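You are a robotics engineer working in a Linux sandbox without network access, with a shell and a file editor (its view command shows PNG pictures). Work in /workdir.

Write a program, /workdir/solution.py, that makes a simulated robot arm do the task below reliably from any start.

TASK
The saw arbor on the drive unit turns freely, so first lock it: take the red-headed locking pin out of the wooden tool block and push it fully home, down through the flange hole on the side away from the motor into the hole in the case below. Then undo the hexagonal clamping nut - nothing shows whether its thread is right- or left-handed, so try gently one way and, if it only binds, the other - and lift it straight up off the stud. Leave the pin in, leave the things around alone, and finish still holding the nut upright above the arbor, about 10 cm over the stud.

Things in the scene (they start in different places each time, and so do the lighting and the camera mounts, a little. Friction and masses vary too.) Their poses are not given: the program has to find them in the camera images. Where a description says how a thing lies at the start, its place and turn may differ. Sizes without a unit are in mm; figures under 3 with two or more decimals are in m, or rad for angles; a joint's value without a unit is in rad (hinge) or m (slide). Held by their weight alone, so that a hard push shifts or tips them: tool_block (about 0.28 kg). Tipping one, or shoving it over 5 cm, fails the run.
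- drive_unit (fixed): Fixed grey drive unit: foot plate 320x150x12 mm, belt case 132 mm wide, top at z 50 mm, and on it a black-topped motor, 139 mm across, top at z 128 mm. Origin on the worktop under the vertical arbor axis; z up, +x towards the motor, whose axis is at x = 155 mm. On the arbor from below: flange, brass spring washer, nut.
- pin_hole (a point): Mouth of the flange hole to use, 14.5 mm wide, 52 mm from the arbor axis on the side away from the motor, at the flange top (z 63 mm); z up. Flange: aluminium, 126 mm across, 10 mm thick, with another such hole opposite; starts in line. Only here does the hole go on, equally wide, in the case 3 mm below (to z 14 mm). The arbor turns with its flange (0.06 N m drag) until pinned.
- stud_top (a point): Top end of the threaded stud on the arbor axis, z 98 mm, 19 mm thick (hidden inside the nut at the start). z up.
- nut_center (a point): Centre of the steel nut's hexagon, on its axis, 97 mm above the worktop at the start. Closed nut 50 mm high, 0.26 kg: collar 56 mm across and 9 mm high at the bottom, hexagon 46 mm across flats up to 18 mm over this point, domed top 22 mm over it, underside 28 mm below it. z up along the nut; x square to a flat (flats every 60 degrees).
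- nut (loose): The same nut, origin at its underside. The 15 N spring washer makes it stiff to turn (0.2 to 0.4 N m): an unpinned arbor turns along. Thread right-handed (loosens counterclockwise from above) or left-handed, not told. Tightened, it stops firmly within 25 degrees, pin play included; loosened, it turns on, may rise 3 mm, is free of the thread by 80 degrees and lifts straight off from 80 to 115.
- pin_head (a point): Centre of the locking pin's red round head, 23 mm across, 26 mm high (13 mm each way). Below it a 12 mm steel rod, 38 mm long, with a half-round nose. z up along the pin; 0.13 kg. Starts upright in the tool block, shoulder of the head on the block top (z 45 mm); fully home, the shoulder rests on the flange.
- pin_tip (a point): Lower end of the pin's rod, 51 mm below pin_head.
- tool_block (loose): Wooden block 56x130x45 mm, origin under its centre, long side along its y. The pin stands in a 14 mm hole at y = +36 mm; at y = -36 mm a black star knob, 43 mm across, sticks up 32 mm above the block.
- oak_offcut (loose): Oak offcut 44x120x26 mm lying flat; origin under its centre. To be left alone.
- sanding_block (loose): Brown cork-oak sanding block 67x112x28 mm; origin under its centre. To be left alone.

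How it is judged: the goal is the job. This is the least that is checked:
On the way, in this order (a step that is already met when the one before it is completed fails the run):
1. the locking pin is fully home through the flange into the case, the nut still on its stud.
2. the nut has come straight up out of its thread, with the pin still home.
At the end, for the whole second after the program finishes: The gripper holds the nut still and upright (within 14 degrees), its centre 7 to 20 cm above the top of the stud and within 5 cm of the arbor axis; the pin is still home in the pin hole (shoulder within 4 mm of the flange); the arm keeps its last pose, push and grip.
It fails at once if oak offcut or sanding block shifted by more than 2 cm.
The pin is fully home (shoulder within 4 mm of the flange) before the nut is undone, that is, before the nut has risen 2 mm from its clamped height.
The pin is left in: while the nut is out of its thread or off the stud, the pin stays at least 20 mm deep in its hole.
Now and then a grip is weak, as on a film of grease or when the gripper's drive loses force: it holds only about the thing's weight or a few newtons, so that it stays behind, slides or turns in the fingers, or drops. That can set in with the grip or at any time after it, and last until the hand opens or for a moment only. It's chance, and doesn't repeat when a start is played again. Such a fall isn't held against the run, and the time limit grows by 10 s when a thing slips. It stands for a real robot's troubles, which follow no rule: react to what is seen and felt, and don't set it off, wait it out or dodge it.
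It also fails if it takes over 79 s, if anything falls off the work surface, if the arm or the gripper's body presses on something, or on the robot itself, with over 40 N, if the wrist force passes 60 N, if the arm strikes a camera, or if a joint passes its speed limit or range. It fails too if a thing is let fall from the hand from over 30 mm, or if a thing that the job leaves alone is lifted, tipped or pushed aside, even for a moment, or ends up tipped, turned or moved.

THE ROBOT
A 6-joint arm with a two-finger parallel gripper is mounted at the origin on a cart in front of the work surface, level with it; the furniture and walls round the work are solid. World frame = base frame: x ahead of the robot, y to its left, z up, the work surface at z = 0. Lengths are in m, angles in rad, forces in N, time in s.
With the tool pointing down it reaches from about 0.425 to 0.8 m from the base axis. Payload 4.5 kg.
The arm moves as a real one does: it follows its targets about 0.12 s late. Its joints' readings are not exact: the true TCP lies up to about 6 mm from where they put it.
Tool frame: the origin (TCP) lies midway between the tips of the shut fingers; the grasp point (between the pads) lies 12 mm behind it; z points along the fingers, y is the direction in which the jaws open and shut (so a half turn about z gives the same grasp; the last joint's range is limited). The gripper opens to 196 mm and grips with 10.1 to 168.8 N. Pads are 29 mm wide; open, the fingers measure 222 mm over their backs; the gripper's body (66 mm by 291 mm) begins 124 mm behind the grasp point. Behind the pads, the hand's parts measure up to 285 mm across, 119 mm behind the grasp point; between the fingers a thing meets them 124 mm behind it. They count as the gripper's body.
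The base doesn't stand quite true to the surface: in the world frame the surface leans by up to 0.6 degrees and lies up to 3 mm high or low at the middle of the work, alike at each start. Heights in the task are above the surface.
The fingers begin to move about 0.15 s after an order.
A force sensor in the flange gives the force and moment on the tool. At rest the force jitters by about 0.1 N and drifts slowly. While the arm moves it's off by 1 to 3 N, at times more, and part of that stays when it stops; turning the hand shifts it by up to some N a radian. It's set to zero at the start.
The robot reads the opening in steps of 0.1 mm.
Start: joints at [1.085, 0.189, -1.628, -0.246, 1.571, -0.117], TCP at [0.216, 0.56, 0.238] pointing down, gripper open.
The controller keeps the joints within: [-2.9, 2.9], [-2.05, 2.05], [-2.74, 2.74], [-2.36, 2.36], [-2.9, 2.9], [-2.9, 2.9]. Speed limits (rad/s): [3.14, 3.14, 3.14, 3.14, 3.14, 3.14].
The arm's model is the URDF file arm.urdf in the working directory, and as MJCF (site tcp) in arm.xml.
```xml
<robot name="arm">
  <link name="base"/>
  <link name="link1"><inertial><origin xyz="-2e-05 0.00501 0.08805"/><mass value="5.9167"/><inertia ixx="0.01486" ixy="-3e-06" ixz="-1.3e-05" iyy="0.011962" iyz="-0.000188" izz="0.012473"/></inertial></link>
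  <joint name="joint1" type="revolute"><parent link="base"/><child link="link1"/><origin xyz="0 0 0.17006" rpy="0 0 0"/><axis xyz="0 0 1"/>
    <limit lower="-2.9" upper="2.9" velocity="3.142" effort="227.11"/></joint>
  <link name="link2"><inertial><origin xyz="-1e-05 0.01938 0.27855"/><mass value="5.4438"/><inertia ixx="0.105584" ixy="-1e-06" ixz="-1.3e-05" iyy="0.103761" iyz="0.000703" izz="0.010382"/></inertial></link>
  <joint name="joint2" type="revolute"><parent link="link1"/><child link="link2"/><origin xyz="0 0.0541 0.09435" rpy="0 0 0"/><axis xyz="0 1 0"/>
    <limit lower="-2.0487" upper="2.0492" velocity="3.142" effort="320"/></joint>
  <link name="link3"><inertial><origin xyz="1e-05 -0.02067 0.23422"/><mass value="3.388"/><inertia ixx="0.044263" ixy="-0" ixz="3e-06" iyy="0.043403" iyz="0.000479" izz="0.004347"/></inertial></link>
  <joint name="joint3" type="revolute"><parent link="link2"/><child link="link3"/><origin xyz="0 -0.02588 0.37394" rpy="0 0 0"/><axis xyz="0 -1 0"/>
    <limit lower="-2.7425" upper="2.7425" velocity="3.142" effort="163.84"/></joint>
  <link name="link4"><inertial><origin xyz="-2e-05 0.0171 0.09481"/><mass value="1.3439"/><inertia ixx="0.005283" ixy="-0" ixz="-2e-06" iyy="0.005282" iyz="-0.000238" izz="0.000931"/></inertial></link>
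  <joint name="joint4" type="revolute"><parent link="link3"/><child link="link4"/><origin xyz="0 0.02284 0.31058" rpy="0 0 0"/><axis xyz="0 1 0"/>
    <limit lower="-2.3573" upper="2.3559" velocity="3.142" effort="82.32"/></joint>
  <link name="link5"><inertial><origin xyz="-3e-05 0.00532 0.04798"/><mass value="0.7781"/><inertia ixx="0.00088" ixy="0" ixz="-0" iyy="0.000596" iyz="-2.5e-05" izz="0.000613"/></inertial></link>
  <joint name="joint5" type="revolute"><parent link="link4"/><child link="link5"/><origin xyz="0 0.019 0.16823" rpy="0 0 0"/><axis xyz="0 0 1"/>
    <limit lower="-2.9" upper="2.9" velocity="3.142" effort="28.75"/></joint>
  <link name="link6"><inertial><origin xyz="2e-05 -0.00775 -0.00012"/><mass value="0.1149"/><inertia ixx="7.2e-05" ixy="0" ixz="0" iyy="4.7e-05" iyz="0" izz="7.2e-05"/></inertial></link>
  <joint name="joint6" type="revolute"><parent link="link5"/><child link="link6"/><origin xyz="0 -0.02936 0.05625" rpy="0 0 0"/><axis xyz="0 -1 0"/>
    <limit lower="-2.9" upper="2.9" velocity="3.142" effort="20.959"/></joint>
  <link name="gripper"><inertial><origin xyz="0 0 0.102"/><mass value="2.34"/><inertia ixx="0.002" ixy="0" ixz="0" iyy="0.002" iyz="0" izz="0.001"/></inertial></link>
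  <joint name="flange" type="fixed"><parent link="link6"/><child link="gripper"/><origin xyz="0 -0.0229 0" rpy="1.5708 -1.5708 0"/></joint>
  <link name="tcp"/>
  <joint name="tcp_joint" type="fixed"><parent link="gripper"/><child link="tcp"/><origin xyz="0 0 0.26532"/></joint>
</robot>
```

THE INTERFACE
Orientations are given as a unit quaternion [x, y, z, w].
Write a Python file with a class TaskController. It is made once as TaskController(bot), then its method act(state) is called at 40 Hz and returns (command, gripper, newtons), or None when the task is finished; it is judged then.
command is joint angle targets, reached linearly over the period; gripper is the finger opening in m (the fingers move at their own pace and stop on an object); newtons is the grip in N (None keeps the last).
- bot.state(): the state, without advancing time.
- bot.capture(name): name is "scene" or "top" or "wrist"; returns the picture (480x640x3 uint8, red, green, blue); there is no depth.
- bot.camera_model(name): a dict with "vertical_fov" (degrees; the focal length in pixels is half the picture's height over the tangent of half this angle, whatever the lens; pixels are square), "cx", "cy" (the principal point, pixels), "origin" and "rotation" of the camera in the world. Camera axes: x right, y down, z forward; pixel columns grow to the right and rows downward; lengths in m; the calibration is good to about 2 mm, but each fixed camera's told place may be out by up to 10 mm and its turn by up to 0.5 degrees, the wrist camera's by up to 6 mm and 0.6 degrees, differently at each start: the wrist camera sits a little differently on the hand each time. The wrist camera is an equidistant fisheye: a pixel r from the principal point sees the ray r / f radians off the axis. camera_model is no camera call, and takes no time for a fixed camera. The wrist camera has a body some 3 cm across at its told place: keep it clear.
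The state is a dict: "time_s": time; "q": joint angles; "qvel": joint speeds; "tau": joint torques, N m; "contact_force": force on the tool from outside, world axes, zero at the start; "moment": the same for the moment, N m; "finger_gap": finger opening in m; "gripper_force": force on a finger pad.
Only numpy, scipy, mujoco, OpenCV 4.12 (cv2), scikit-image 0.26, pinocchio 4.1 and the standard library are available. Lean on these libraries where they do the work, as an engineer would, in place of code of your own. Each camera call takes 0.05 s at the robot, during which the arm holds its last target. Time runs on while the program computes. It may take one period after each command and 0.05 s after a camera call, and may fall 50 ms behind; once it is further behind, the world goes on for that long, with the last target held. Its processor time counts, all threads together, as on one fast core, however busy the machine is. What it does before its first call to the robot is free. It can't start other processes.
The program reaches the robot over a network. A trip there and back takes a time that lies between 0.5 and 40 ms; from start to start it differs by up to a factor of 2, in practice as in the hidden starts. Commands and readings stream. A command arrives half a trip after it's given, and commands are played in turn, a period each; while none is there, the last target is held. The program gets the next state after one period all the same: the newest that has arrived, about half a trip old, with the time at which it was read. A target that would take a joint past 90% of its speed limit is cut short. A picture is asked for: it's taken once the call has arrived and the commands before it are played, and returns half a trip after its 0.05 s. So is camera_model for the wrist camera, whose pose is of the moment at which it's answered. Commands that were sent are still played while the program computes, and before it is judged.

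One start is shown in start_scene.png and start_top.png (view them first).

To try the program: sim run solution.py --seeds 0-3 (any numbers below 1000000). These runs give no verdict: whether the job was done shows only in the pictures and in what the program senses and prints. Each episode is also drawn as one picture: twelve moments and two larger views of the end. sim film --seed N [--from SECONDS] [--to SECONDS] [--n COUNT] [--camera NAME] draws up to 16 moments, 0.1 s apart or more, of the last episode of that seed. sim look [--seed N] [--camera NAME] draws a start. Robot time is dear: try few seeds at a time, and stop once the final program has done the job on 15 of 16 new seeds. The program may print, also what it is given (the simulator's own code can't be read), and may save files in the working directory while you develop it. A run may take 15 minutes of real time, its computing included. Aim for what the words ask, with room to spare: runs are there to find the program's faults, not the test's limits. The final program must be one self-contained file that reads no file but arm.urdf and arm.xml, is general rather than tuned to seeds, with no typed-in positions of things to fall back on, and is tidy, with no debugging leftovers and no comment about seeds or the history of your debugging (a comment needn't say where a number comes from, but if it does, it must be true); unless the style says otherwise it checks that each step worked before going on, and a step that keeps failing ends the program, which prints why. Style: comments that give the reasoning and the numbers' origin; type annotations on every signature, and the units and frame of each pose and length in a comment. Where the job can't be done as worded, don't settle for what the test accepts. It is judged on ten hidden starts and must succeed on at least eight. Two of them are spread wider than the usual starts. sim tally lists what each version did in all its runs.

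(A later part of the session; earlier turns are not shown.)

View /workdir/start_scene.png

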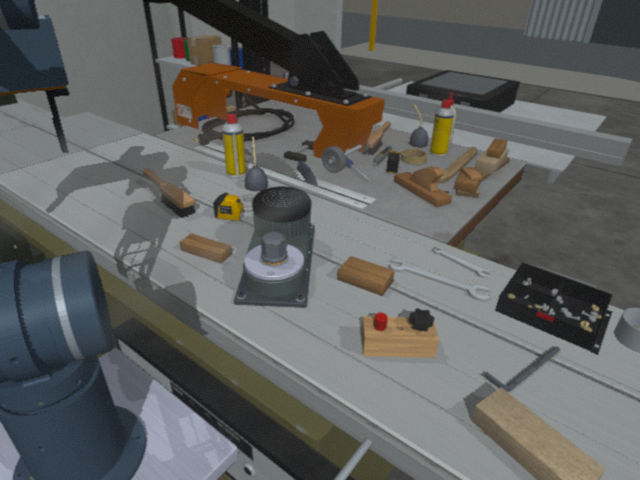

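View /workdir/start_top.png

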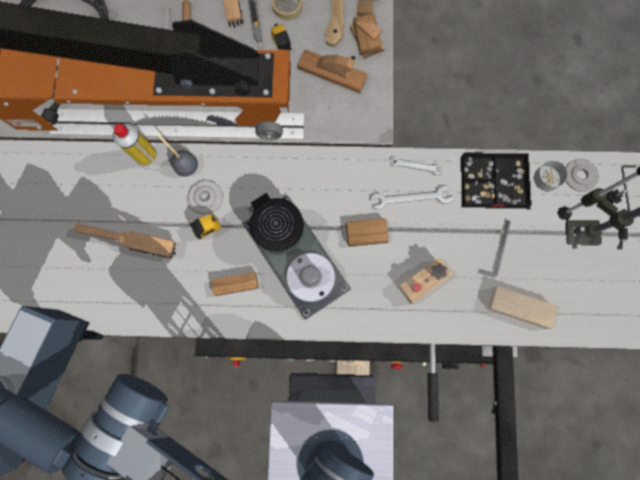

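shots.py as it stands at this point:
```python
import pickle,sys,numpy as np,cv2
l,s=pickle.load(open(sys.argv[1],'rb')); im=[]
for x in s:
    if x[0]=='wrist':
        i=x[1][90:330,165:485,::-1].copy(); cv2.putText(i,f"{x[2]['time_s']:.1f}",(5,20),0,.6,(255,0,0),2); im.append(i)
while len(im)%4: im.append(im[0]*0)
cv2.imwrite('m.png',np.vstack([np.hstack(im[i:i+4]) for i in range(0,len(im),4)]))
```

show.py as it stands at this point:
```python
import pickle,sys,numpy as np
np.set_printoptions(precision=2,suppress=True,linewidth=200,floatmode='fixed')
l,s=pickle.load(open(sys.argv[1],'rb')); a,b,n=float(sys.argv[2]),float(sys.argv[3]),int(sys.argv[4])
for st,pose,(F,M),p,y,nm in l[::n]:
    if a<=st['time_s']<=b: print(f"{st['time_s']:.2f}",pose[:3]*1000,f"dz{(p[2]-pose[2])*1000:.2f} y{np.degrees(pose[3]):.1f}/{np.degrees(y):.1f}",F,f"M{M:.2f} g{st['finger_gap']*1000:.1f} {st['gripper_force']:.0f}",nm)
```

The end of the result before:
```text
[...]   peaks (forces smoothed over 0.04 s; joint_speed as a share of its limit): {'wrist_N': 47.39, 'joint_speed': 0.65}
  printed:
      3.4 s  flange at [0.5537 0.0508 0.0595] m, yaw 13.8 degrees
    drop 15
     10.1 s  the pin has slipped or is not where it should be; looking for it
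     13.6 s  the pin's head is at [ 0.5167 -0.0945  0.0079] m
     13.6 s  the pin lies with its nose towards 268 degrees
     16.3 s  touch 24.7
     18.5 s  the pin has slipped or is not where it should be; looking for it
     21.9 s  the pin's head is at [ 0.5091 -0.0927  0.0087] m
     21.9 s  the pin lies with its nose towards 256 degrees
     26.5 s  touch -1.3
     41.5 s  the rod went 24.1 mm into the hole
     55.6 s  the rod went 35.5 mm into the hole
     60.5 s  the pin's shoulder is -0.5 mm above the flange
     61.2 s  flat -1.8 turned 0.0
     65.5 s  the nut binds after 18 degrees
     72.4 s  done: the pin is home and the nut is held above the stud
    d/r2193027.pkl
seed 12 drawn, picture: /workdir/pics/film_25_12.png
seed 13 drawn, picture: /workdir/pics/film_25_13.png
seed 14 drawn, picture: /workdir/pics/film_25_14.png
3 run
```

```bash
cd /workdir; python3 shots.py d/r2192957.pkl; cp m.png m0.png; python3 shots.py d/r2193027.pkl; python3 show.py d/r2192956.pkl 26 34 5;  python3 show.py d/r2193027.pkl 49 56 8
```

View /workdir/m0.png

View /workdir/m.png

```text
26.02 [ 472.65 -219.16   47.72] dz-3.01 y64.9/65.0 [ 0.25  1.45 -0.75] M-0.08 g34.0 0 lock_arbor/stand_pin_up/move/follow
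26.15 [ 473.49 -217.36   50.55] dz-4.64 y64.9/65.0 [1.70 1.23 0.01] M-0.06 g34.0 0 lock_arbor/stand_pin_up/move/follow
26.27 [ 474.47 -215.27   53.85] dz-5.54 y64.9/65.0 [-0.07  1.50  0.59] M-0.06 g34.0 0 lock_arbor/stand_pin_up/move/follow
26.40 [ 475.35 -213.37   56.83] dz-4.76 y64.9/65.1 [-1.47  0.64 -0.28] M-0.09 g34.0 0 lock_arbor/stand_pin_up/move/follow
26.52 [ 475.94 -212.11   58.83] dz-3.69 y64.9/65.0 [-0.32 -0.69 -0.78] M-0.09 g34.0 0 lock_arbor/stand_pin_up/move/follow
26.65 [ 476.17 -211.61   59.60] dz-2.11 y64.9/64.9 [-0.30 -0.98 -0.61] M-0.10 g34.0 0 lock_arbor/stand_pin_up/move/follow
26.77 [ 476.19 -211.58   59.19] dz-0.48 y64.9/64.9 [-0.18 -0.05 -1.42] M-0.11 g34.0 0 lock_arbor/stand_pin_up/move_z/move/follow
26.90 [ 476.19 -211.58   54.11] dz4.47 y64.9/64.9 [-0.08  0.04  0.22] M-0.12 g34.0 0 lock_arbor/stand_pin_up/move_z/move/follow
27.02 [ 476.19 -211.58   53.65] dz1.57 y64.9/65.0 [ 0.42  0.40 -0.52] M-0.14 g34.0 0 lock_arbor/stand_pin_up/fingers
27.15 [ 476.19 -211.58   53.65] dz0.24 y64.9/65.0 [-0.05  0.94 -0.13] M-0.07 g32.4 1 lock_arbor/stand_pin_up/fingers
27.27 [ 476.19 -211.58   53.65] dz0.11 y64.9/65.0 [ 0.23  1.05 -0.73] M-0.10 g22.8 28 lock_arbor/stand_pin_up/fingers
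27.40 [ 476.19 -211.58   55.46] dz-1.73 y64.9/65.0 [ 0.19  0.72 -0.34] M-0.12 g22.8 28 lock_arbor/stand_pin_up/while_true
27.52 [ 476.19 -211.58   73.12] dz-17.92 y64.9/64.8 [-0.03  0.86 -3.27] M-0.11 g22.8 28 lock_arbor/stand_pin_up/while_true
27.65 [ 476.19 -211.58   93.52] dz-23.31 y64.9/64.7 [-0.84  1.02 -4.20] M-0.07 g22.8 28 lock_arbor/stand_pin_up/while_true
27.77 [ 476.19 -211.58   97.40] dz-8.19 y64.9/64.9 [-0.35  0.62  0.31] M-0.12 g22.8 28 lock_arbor/stand_pin_up/while_true
27.90 [ 476.17 -211.61   97.40] dz-1.50 y64.9/64.9 [-0.07  0.11 -0.77] M-0.11 g22.8 28 lock_arbor/stand_pin_up/while_true
28.02 [ 476.10 -211.76   97.40] dz-0.43 y64.9/64.9 [-0.20  0.03 -1.80] M-0.10 g22.8 28 lock_arbor/stand_pin_up/while_true
28.15 [ 475.95 -212.08   97.40] dz-0.36 y64.9/64.9 [ 0.00 -0.09 -2.15] M-0.10 g22.8 28 lock_arbor/stand_pin_up/while_true
28.27 [ 475.72 -212.59   97.40] dz-0.45 y64.9/64.9 [-0.13 -0.59 -2.01] M-0.09 g22.8 28 lock_arbor/stand_pin_up/while_true
28.40 [ 475.39 -213.29   97.40] dz-0.63 y64.9/64.9 [ 0.03 -0.78 -1.69] M-0.09 g22.8 28 lock_arbor/stand_pin_up/while_true
28.52 [ 475.00 -214.13   97.40] dz-0.84 y64.9/64.9 [-1.01 -0.76 -1.77] M-0.09 g22.8 28 lock_arbor/stand_pin_up/while_true
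28.65 [ 474.55 -215.08   97.40] dz-1.07 y64.9/65.0 [-0.04 -0.05 -1.73] M-0.08 g22.8 28 lock_arbor/stand_pin_up/while_true
28.77 [ 474.09 -216.07   97.40] dz-1.25 y64.9/65.0 [ 0.29  0.07 -0.77] M-0.06 g22.8 28 lock_arbor/stand_pin_up/while_true
28.90 [ 473.64 -217.04   97.40] dz-0.45 y64.9/65.0 [-0.46  0.30  0.20] M-0.06 g22.8 28 lock_arbor/stand_pin_up/while_true
29.02 [ 473.22 -217.93   97.40] dz-0.83 y64.9/64.9 [-0.29  0.17 -0.58] M-0.07 g22.8 28 lock_arbor/stand_pin_up/while_true
29.15 [ 472.87 -218.69   97.40] dz-0.48 y64.9/64.9 [-0.16  0.52 -0.60] M-0.05 g22.8 28 lock_arbor/stand_pin_up/while_true
29.27 [ 472.59 -219.27   97.40] dz-0.42 y64.9/64.9 [ 0.59  0.28 -1.56] M-0.04 g22.8 28 lock_arbor/stand_pin_up/while_true
29.40 [ 472.41 -219.67   97.40] dz-0.31 y64.9/64.9 [ 0.19  0.23 -0.97] M-0.05 g22.8 28 lock_arbor/stand_pin_up/while_true
29.52 [ 472.31 -219.88   97.40] dz-0.20 y64.9/64.9 [-0.48  0.34 -1.24] M-0.05 g22.8 28 lock_arbor/stand_pin_up/while_true
29.65 [ 472.28 -219.95   97.40] dz-0.07 y64.9/64.9 [-0.01  0.01 -1.83] M-0.06 g22.8 28 lock_arbor/stand_pin_up/while_true
29.77 [ 472.27 -219.96   96.48] dz1.00 y64.9/64.9 [-0.27 -0.30 -1.53] M-0.05 g22.8 28 lock_arbor/stand_pin_up/push_in/while_true
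29.90 [ 472.27 -219.96   86.32] dz9.77 y64.9/64.9 [-0.42 -0.48  0.08] M-0.08 g22.8 28 lock_arbor/stand_pin_up/push_in/while_true
30.02 [ 472.27 -219.96   85.40] dz3.03 y64.9/64.9 [ 0.31 -0.49 -2.27] M-0.05 g22.8 28 lock_arbor/stand_pin_up/push_in/while_true
30.15 [ 472.27 -219.96   85.40] dz0.16 y64.9/65.0 [-0.36 -0.09 -1.66] M-0.07 g22.8 28 lock_arbor/stand_pin_up/push_in/while_true
30.27 [ 472.27 -219.96   85.40] dz0.13 y64.9/64.9 [-0.39 -0.08 -1.13] M-0.05 g22.8 28 lock_arbor/stand_pin_up/push_in/while_true
30.40 [ 472.27 -219.96   85.40] dz0.11 y64.9/64.9 [-0.40 -0.24 -1.17] M-0.06 g22.8 28 lock_arbor/stand_pin_up/push_in/while_true
30.52 [ 472.27 -219.96   85.00] dz0.49 y64.9/64.9 [-0.02 -0.11  0.10] M0.00 g22.8 28 lock_arbor/stand_pin_up/push_in/while_true
30.65 [ 472.27 -219.96   84.50] dz0.61 y64.9/64.9 [-0.30 -0.28 -0.11] M0.00 g22.8 28 lock_arbor/stand_pin_up/push_in/while_true
30.77 [ 472.27 -219.96   84.00] dz0.57 y64.9/64.9 [-0.29  0.08  0.31] M0.00 g22.8 28 lock_arbor/stand_pin_up/push_in/while_true
30.90 [ 472.27 -219.96   83.50] dz0.56 y64.9/64.9 [ 0.01  0.11 -0.37] M0.00 g22.8 28 lock_arbor/stand_pin_up/push_in/while_true
31.02 [ 472.27 -219.96   83.00] dz0.55 y64.9/64.9 [-0.05  0.25  0.03] M0.01 g22.8 28 lock_arbor/stand_pin_up/push_in/while_true
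31.15 [ 472.27 -219.96   82.50] dz0.55 y64.9/64.9 [-0.04  0.29  0.19] M-0.00 g22.8 28 lock_arbor/stand_pin_up/push_in/while_true
31.27 [ 472.27 -219.96   82.00] dz0.55 y64.9/64.9 [0.35 0.05 0.24] M-0.01 g22.8 28 lock_arbor/stand_pin_up/push_in/while_true
31.40 [ 472.27 -219.96   81.50] dz0.58 y64.9/64.9 [-0.17  0.05  0.57] M-0.01 g22.8 28 lock_arbor/stand_pin_up/push_in/while_true
31.52 [ 472.27 -219.96   81.00] dz0.86 y64.9/64.9 [-0.43  0.40  2.20] M-0.08 g22.8 29 lock_arbor/stand_pin_up/push_in/while_true
31.65 [ 472.27 -219.96   80.85] dz0.82 y64.9/64.9 [-0.54  0.47  4.46] M-0.14 g22.8 29 lock_arbor/stand_pin_up/push_in/while_true
31.77 [ 472.27 -219.96   80.75] dz0.80 y64.9/64.9 [-0.73  0.71  6.23] M-0.18 g22.8 29 lock_arbor/stand_pin_up/push_in/while_true
31.90 [ 472.27 -219.96   80.68] dz0.81 y64.9/64.9 [-0.56  0.90  6.84] M-0.17 g22.8 29 lock_arbor/stand_pin_up/push_in/while_true
32.02 [ 472.27 -219.96   80.61] dz0.85 y64.9/64.9 [-0.63  0.87  7.14] M-0.18 g22.8 29 lock_arbor/stand_pin_up/push_in/while_true
32.15 [ 472.27 -219.95   80.56] dz0.89 y64.9/64.9 [-0.59  0.91  7.13] M-0.17 g22.8 29 lock_arbor/stand_pin_up/push_in/while_true
32.27 [ 472.27 -219.95   80.51] dz0.93 y64.9/64.9 [-0.43  0.53  7.43] M-0.16 g22.8 29 lock_arbor/stand_pin_up/push_in/while_true
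32.40 [ 472.27 -219.95   80.46] dz0.96 y64.9/64.9 [-0.51  0.62  7.38] M-0.16 g22.8 29 lock_arbor/stand_pin_up/push_in/while_true
32.52 [ 472.27 -219.95   80.40] dz1.00 y64.9/64.9 [-0.35  0.72  7.50] M-0.12 g22.8 29 lock_arbor/stand_pin_up/push_in/while_true
32.65 [ 472.27 -219.95   80.35] dz1.04 y64.9/64.9 [-0.43  0.86  7.62] M-0.15 g22.8 29 lock_arbor/stand_pin_up/push_in/while_true
32.77 [ 472.27 -219.95   80.37] dz1.00 y64.9/64.8 [-0.62  1.01  8.05] M-0.17 g22.8 29 lock_arbor/stand_pin_up/push_in/move_z/move/follow
32.90 [ 472.27 -219.95   84.33] dz-2.96 y64.9/64.9 [0.26 0.58 7.59] M-0.05 g22.8 29 lock_arbor/stand_pin_up/push_in/move_z/move/follow
33.02 [ 472.69 -219.95   85.40] dz-3.05 y64.9/65.1 [-0.12 -0.03  0.39] M0.03 g22.8 28 lock_arbor/stand_pin_up/push_in/while_true
33.15 [ 477.35 -219.96   85.40] dz-1.27 y64.9/65.1 [-0.51 -0.21 -0.29] M-0.06 g22.8 28 lock_arbor/stand_pin_up/push_in/while_true
33.27 [ 477.77 -219.96   85.40] dz0.34 y64.9/64.9 [ 0.01 -0.08  0.12] M0.07 g22.8 28 lock_arbor/stand_pin_up/push_in/while_true
33.40 [ 477.77 -219.96   85.40] dz0.31 y64.9/64.9 [-0.06  0.12 -0.63] M0.02 g22.8 28 lock_arbor/stand_pin_up/push_in/while_true
33.52 [ 477.77 -219.96   85.40] dz0.12 y64.9/64.9 [-0.31 -0.18 -0.30] M0.02 g22.8 28 lock_arbor/stand_pin_up/push_in/while_true
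33.65 [ 477.77 -219.96   85.40] dz0.05 y64.9/64.9 [-0.26 -0.05 -0.48] M0.02 g22.8 28 lock_arbor/stand_pin_up/push_in/while_true
33.77 [ 477.77 -219.96   84.90] dz0.44 y64.9/64.9 [ 0.25 -0.05  0.24] M-0.00 g22.8 28 lock_arbor/stand_pin_up/push_in/while_true
33.90 [ 477.77 -219.96   84.40] dz0.48 y64.9/65.0 [ 0.45 -0.24  0.23] M-0.02 g22.8 28 lock_arbor/stand_pin_up/push_in/while_true
49.01 [503.20 -10.11 126.49] dz0.04 y-6.6/-16.4 [ 0.33 -3.48 -0.90] M-0.02 g22.2 30 lock_arbor/transfer_pin/while_true
49.21 [501.48  14.97 126.49] dz0.04 y4.1/-3.2 [ 0.02 -1.98 -1.94] M-0.02 g22.2 30 lock_arbor/transfer_pin/while_true
49.41 [500.42  30.37 126.49] dz0.04 y10.7/6.3 [ 0.47 -2.22 -1.77] M-0.02 g22.2 30 lock_arbor/transfer_pin/while_true
49.61 [499.99  36.75 126.49] dz0.04 y13.4/11.6 [ 0.63 -2.43 -2.21] M-0.02 g22.2 30 lock_arbor/transfer_pin/while_true
49.81 [499.93  37.59 126.39] dz0.17 y13.8/13.5 [ 0.13 -2.78 -2.14] M-0.02 g22.2 30 lock_arbor/transfer_pin/push_in/while_true
50.06 [499.93  37.59 108.38] dz14.69 y13.8/13.8 [ 0.89 -3.16  1.42] M-0.04 g22.2 30 lock_arbor/transfer_pin/push_in/while_true
50.26 [499.93  37.59 106.29] dz1.44 y13.8/13.8 [ 0.59 -2.42 -3.04] M-0.04 g22.2 30 lock_arbor/transfer_pin/push_in/while_true
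50.46 [499.93  37.59 106.29] dz0.44 y13.8/13.8 [ 0.13 -2.53 -1.32] M-0.04 g22.2 30 lock_arbor/transfer_pin/push_in/while_true
50.66 [499.93  37.59 106.19] dz0.30 y13.8/13.8 [ 0.04 -0.11  0.04] M-0.00 g22.2 30 lock_arbor/transfer_pin/push_in/while_true
50.86 [499.93  37.59 105.39] dz0.61 y13.8/13.8 [ 0.03 -0.16 -0.11] M0.00 g22.2 30 lock_arbor/transfer_pin/push_in/while_true
51.06 [499.93  37.59 104.59] dz0.56 y13.8/13.8 [-0.16 -0.23 -0.18] M0.01 g22.2 30 lock_arbor/transfer_pin/push_in/while_true
51.26 [499.93  37.59 103.79] dz0.55 y13.8/13.8 [-0.12 -0.21 -0.03] M-0.01 g22.2 30 lock_arbor/transfer_pin/push_in/while_true
51.46 [499.93  37.59 102.99] dz0.55 y13.8/13.8 [-0.00 -0.22 -0.21] M0.00 g22.2 30 lock_arbor/transfer_pin/push_in/while_true
51.66 [499.93  37.59 102.19] dz0.55 y13.8/13.8 [ 0.14 -0.32 -0.31] M-0.00 g22.2 30 lock_arbor/transfer_pin/push_in/while_true
51.86 [499.93  37.59 101.39] dz0.55 y13.8/13.8 [ 0.49 -0.05  0.29] M-0.01 g22.2 30 lock_arbor/transfer_pin/push_in/while_true
52.06 [499.93  37.59 100.59] dz0.55 y13.8/13.8 [ 0.36 -0.16 -0.39] M-0.00 g22.2 30 lock_arbor/transfer_pin/push_in/while_true
52.26 [499.93  37.59  99.79] dz0.55 y13.8/13.8 [0.22 0.01 0.08] M-0.00 g22.2 30 lock_arbor/transfer_pin/push_in/while_true
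52.46 [499.93  37.59  98.24] dz1.29 y13.8/13.8 [ 0.06 -0.04  0.49] M-0.00 g22.2 30 lock_arbor/transfer_pin/push_in/while_true
52.66 [499.93  37.59  95.44] dz1.92 y13.8/13.8 [0.03 0.56 0.36] M-0.00 g22.2 30 lock_arbor/transfer_pin/push_in/while_true
52.86 [499.93  37.59  92.64] dz1.91 y13.8/13.8 [ 0.08 -0.39 -0.07] M0.00 g22.2 30 lock_arbor/transfer_pin/push_in/while_true
53.06 [499.93  37.59  89.84] dz1.92 y13.8/13.8 [-0.09 -0.47  0.26] M-0.01 g22.2 30 lock_arbor/transfer_pin/push_in/while_true
53.26 [499.93  37.59  87.04] dz1.93 y13.8/13.8 [ 0.08 -0.10  0.06] M-0.00 g22.2 30 lock_arbor/transfer_pin/push_in/while_true
53.46 [499.93  37.59  84.24] dz1.93 y13.8/13.8 [-0.49 -0.17  0.07] M0.01 g22.2 30 lock_arbor/transfer_pin/push_in/while_true
53.66 [499.93  37.59  81.44] dz1.93 y13.8/13.8 [-0.13 -0.07 -0.24] M-0.00 g22.2 30 lock_arbor/transfer_pin/push_in/while_true
53.86 [499.93  37.59  78.64] dz1.93 y13.8/13.8 [-0.00 -0.13 -0.07] M-0.01 g22.2 30 lock_arbor/transfer_pin/push_in/while_true
54.06 [499.93  37.59  75.84] dz1.93 y13.8/13.8 [ 0.25 -0.04  0.29] M-0.00 g22.2 30 lock_arbor/transfer_pin/push_in/while_true
54.26 [499.93  37.59  73.04] dz1.93 y13.8/13.8 [-0.08 -0.03  0.33] M-0.01 g22.2 30 lock_arbor/transfer_pin/push_in/while_true
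54.46 [499.93  37.59  70.24] dz1.93 y13.8/13.8 [-0.23  0.05  0.08] M-0.00 g22.2 30 lock_arbor/transfer_pin/push_in/while_true
54.66 [499.93  37.59  69.44] dz0.59 y13.8/13.8 [-0.08 -0.10 -0.22] M-0.00 g22.2 30 lock_arbor/transfer_pin/push_in/while_true
54.86 [499.93  37.59  68.64] dz0.58 y13.8/13.8 [ 0.08 -0.35 -0.16] M-0.01 g22.2 30 lock_arbor/transfer_pin/push_in/while_true
55.06 [499.93  37.59  67.84] dz0.57 y13.8/13.8 [ 0.28 -0.05 -0.13] M0.01 g22.2 30 lock_arbor/transfer_pin/push_in/while_true
55.26 [499.93  37.59  67.11] dz0.77 y13.8/13.8 [-0.70 -0.16  2.71] M0.00 g22.2 30 lock_arbor/transfer_pin/push_in/while_true
55.46 [499.89  37.59  66.98] dz0.83 y13.8/13.8 [-2.34 -0.19  7.84] M0.01 g22.2 30 lock_arbor/transfer_pin/push_in/while_true
55.66 [499.84  37.59  68.31] dz-0.50 y13.8/13.8 [-2.51  0.04  8.44] M0.02 g22.2 30 lock_arbor/transfer_pin/fingers
55.86 [499.84  37.59  68.31] dz-0.98 y13.8/13.8 [-0.15  0.36  0.44] M0.00 g31.2 0 lock_arbor/transfer_pin/fingers
```

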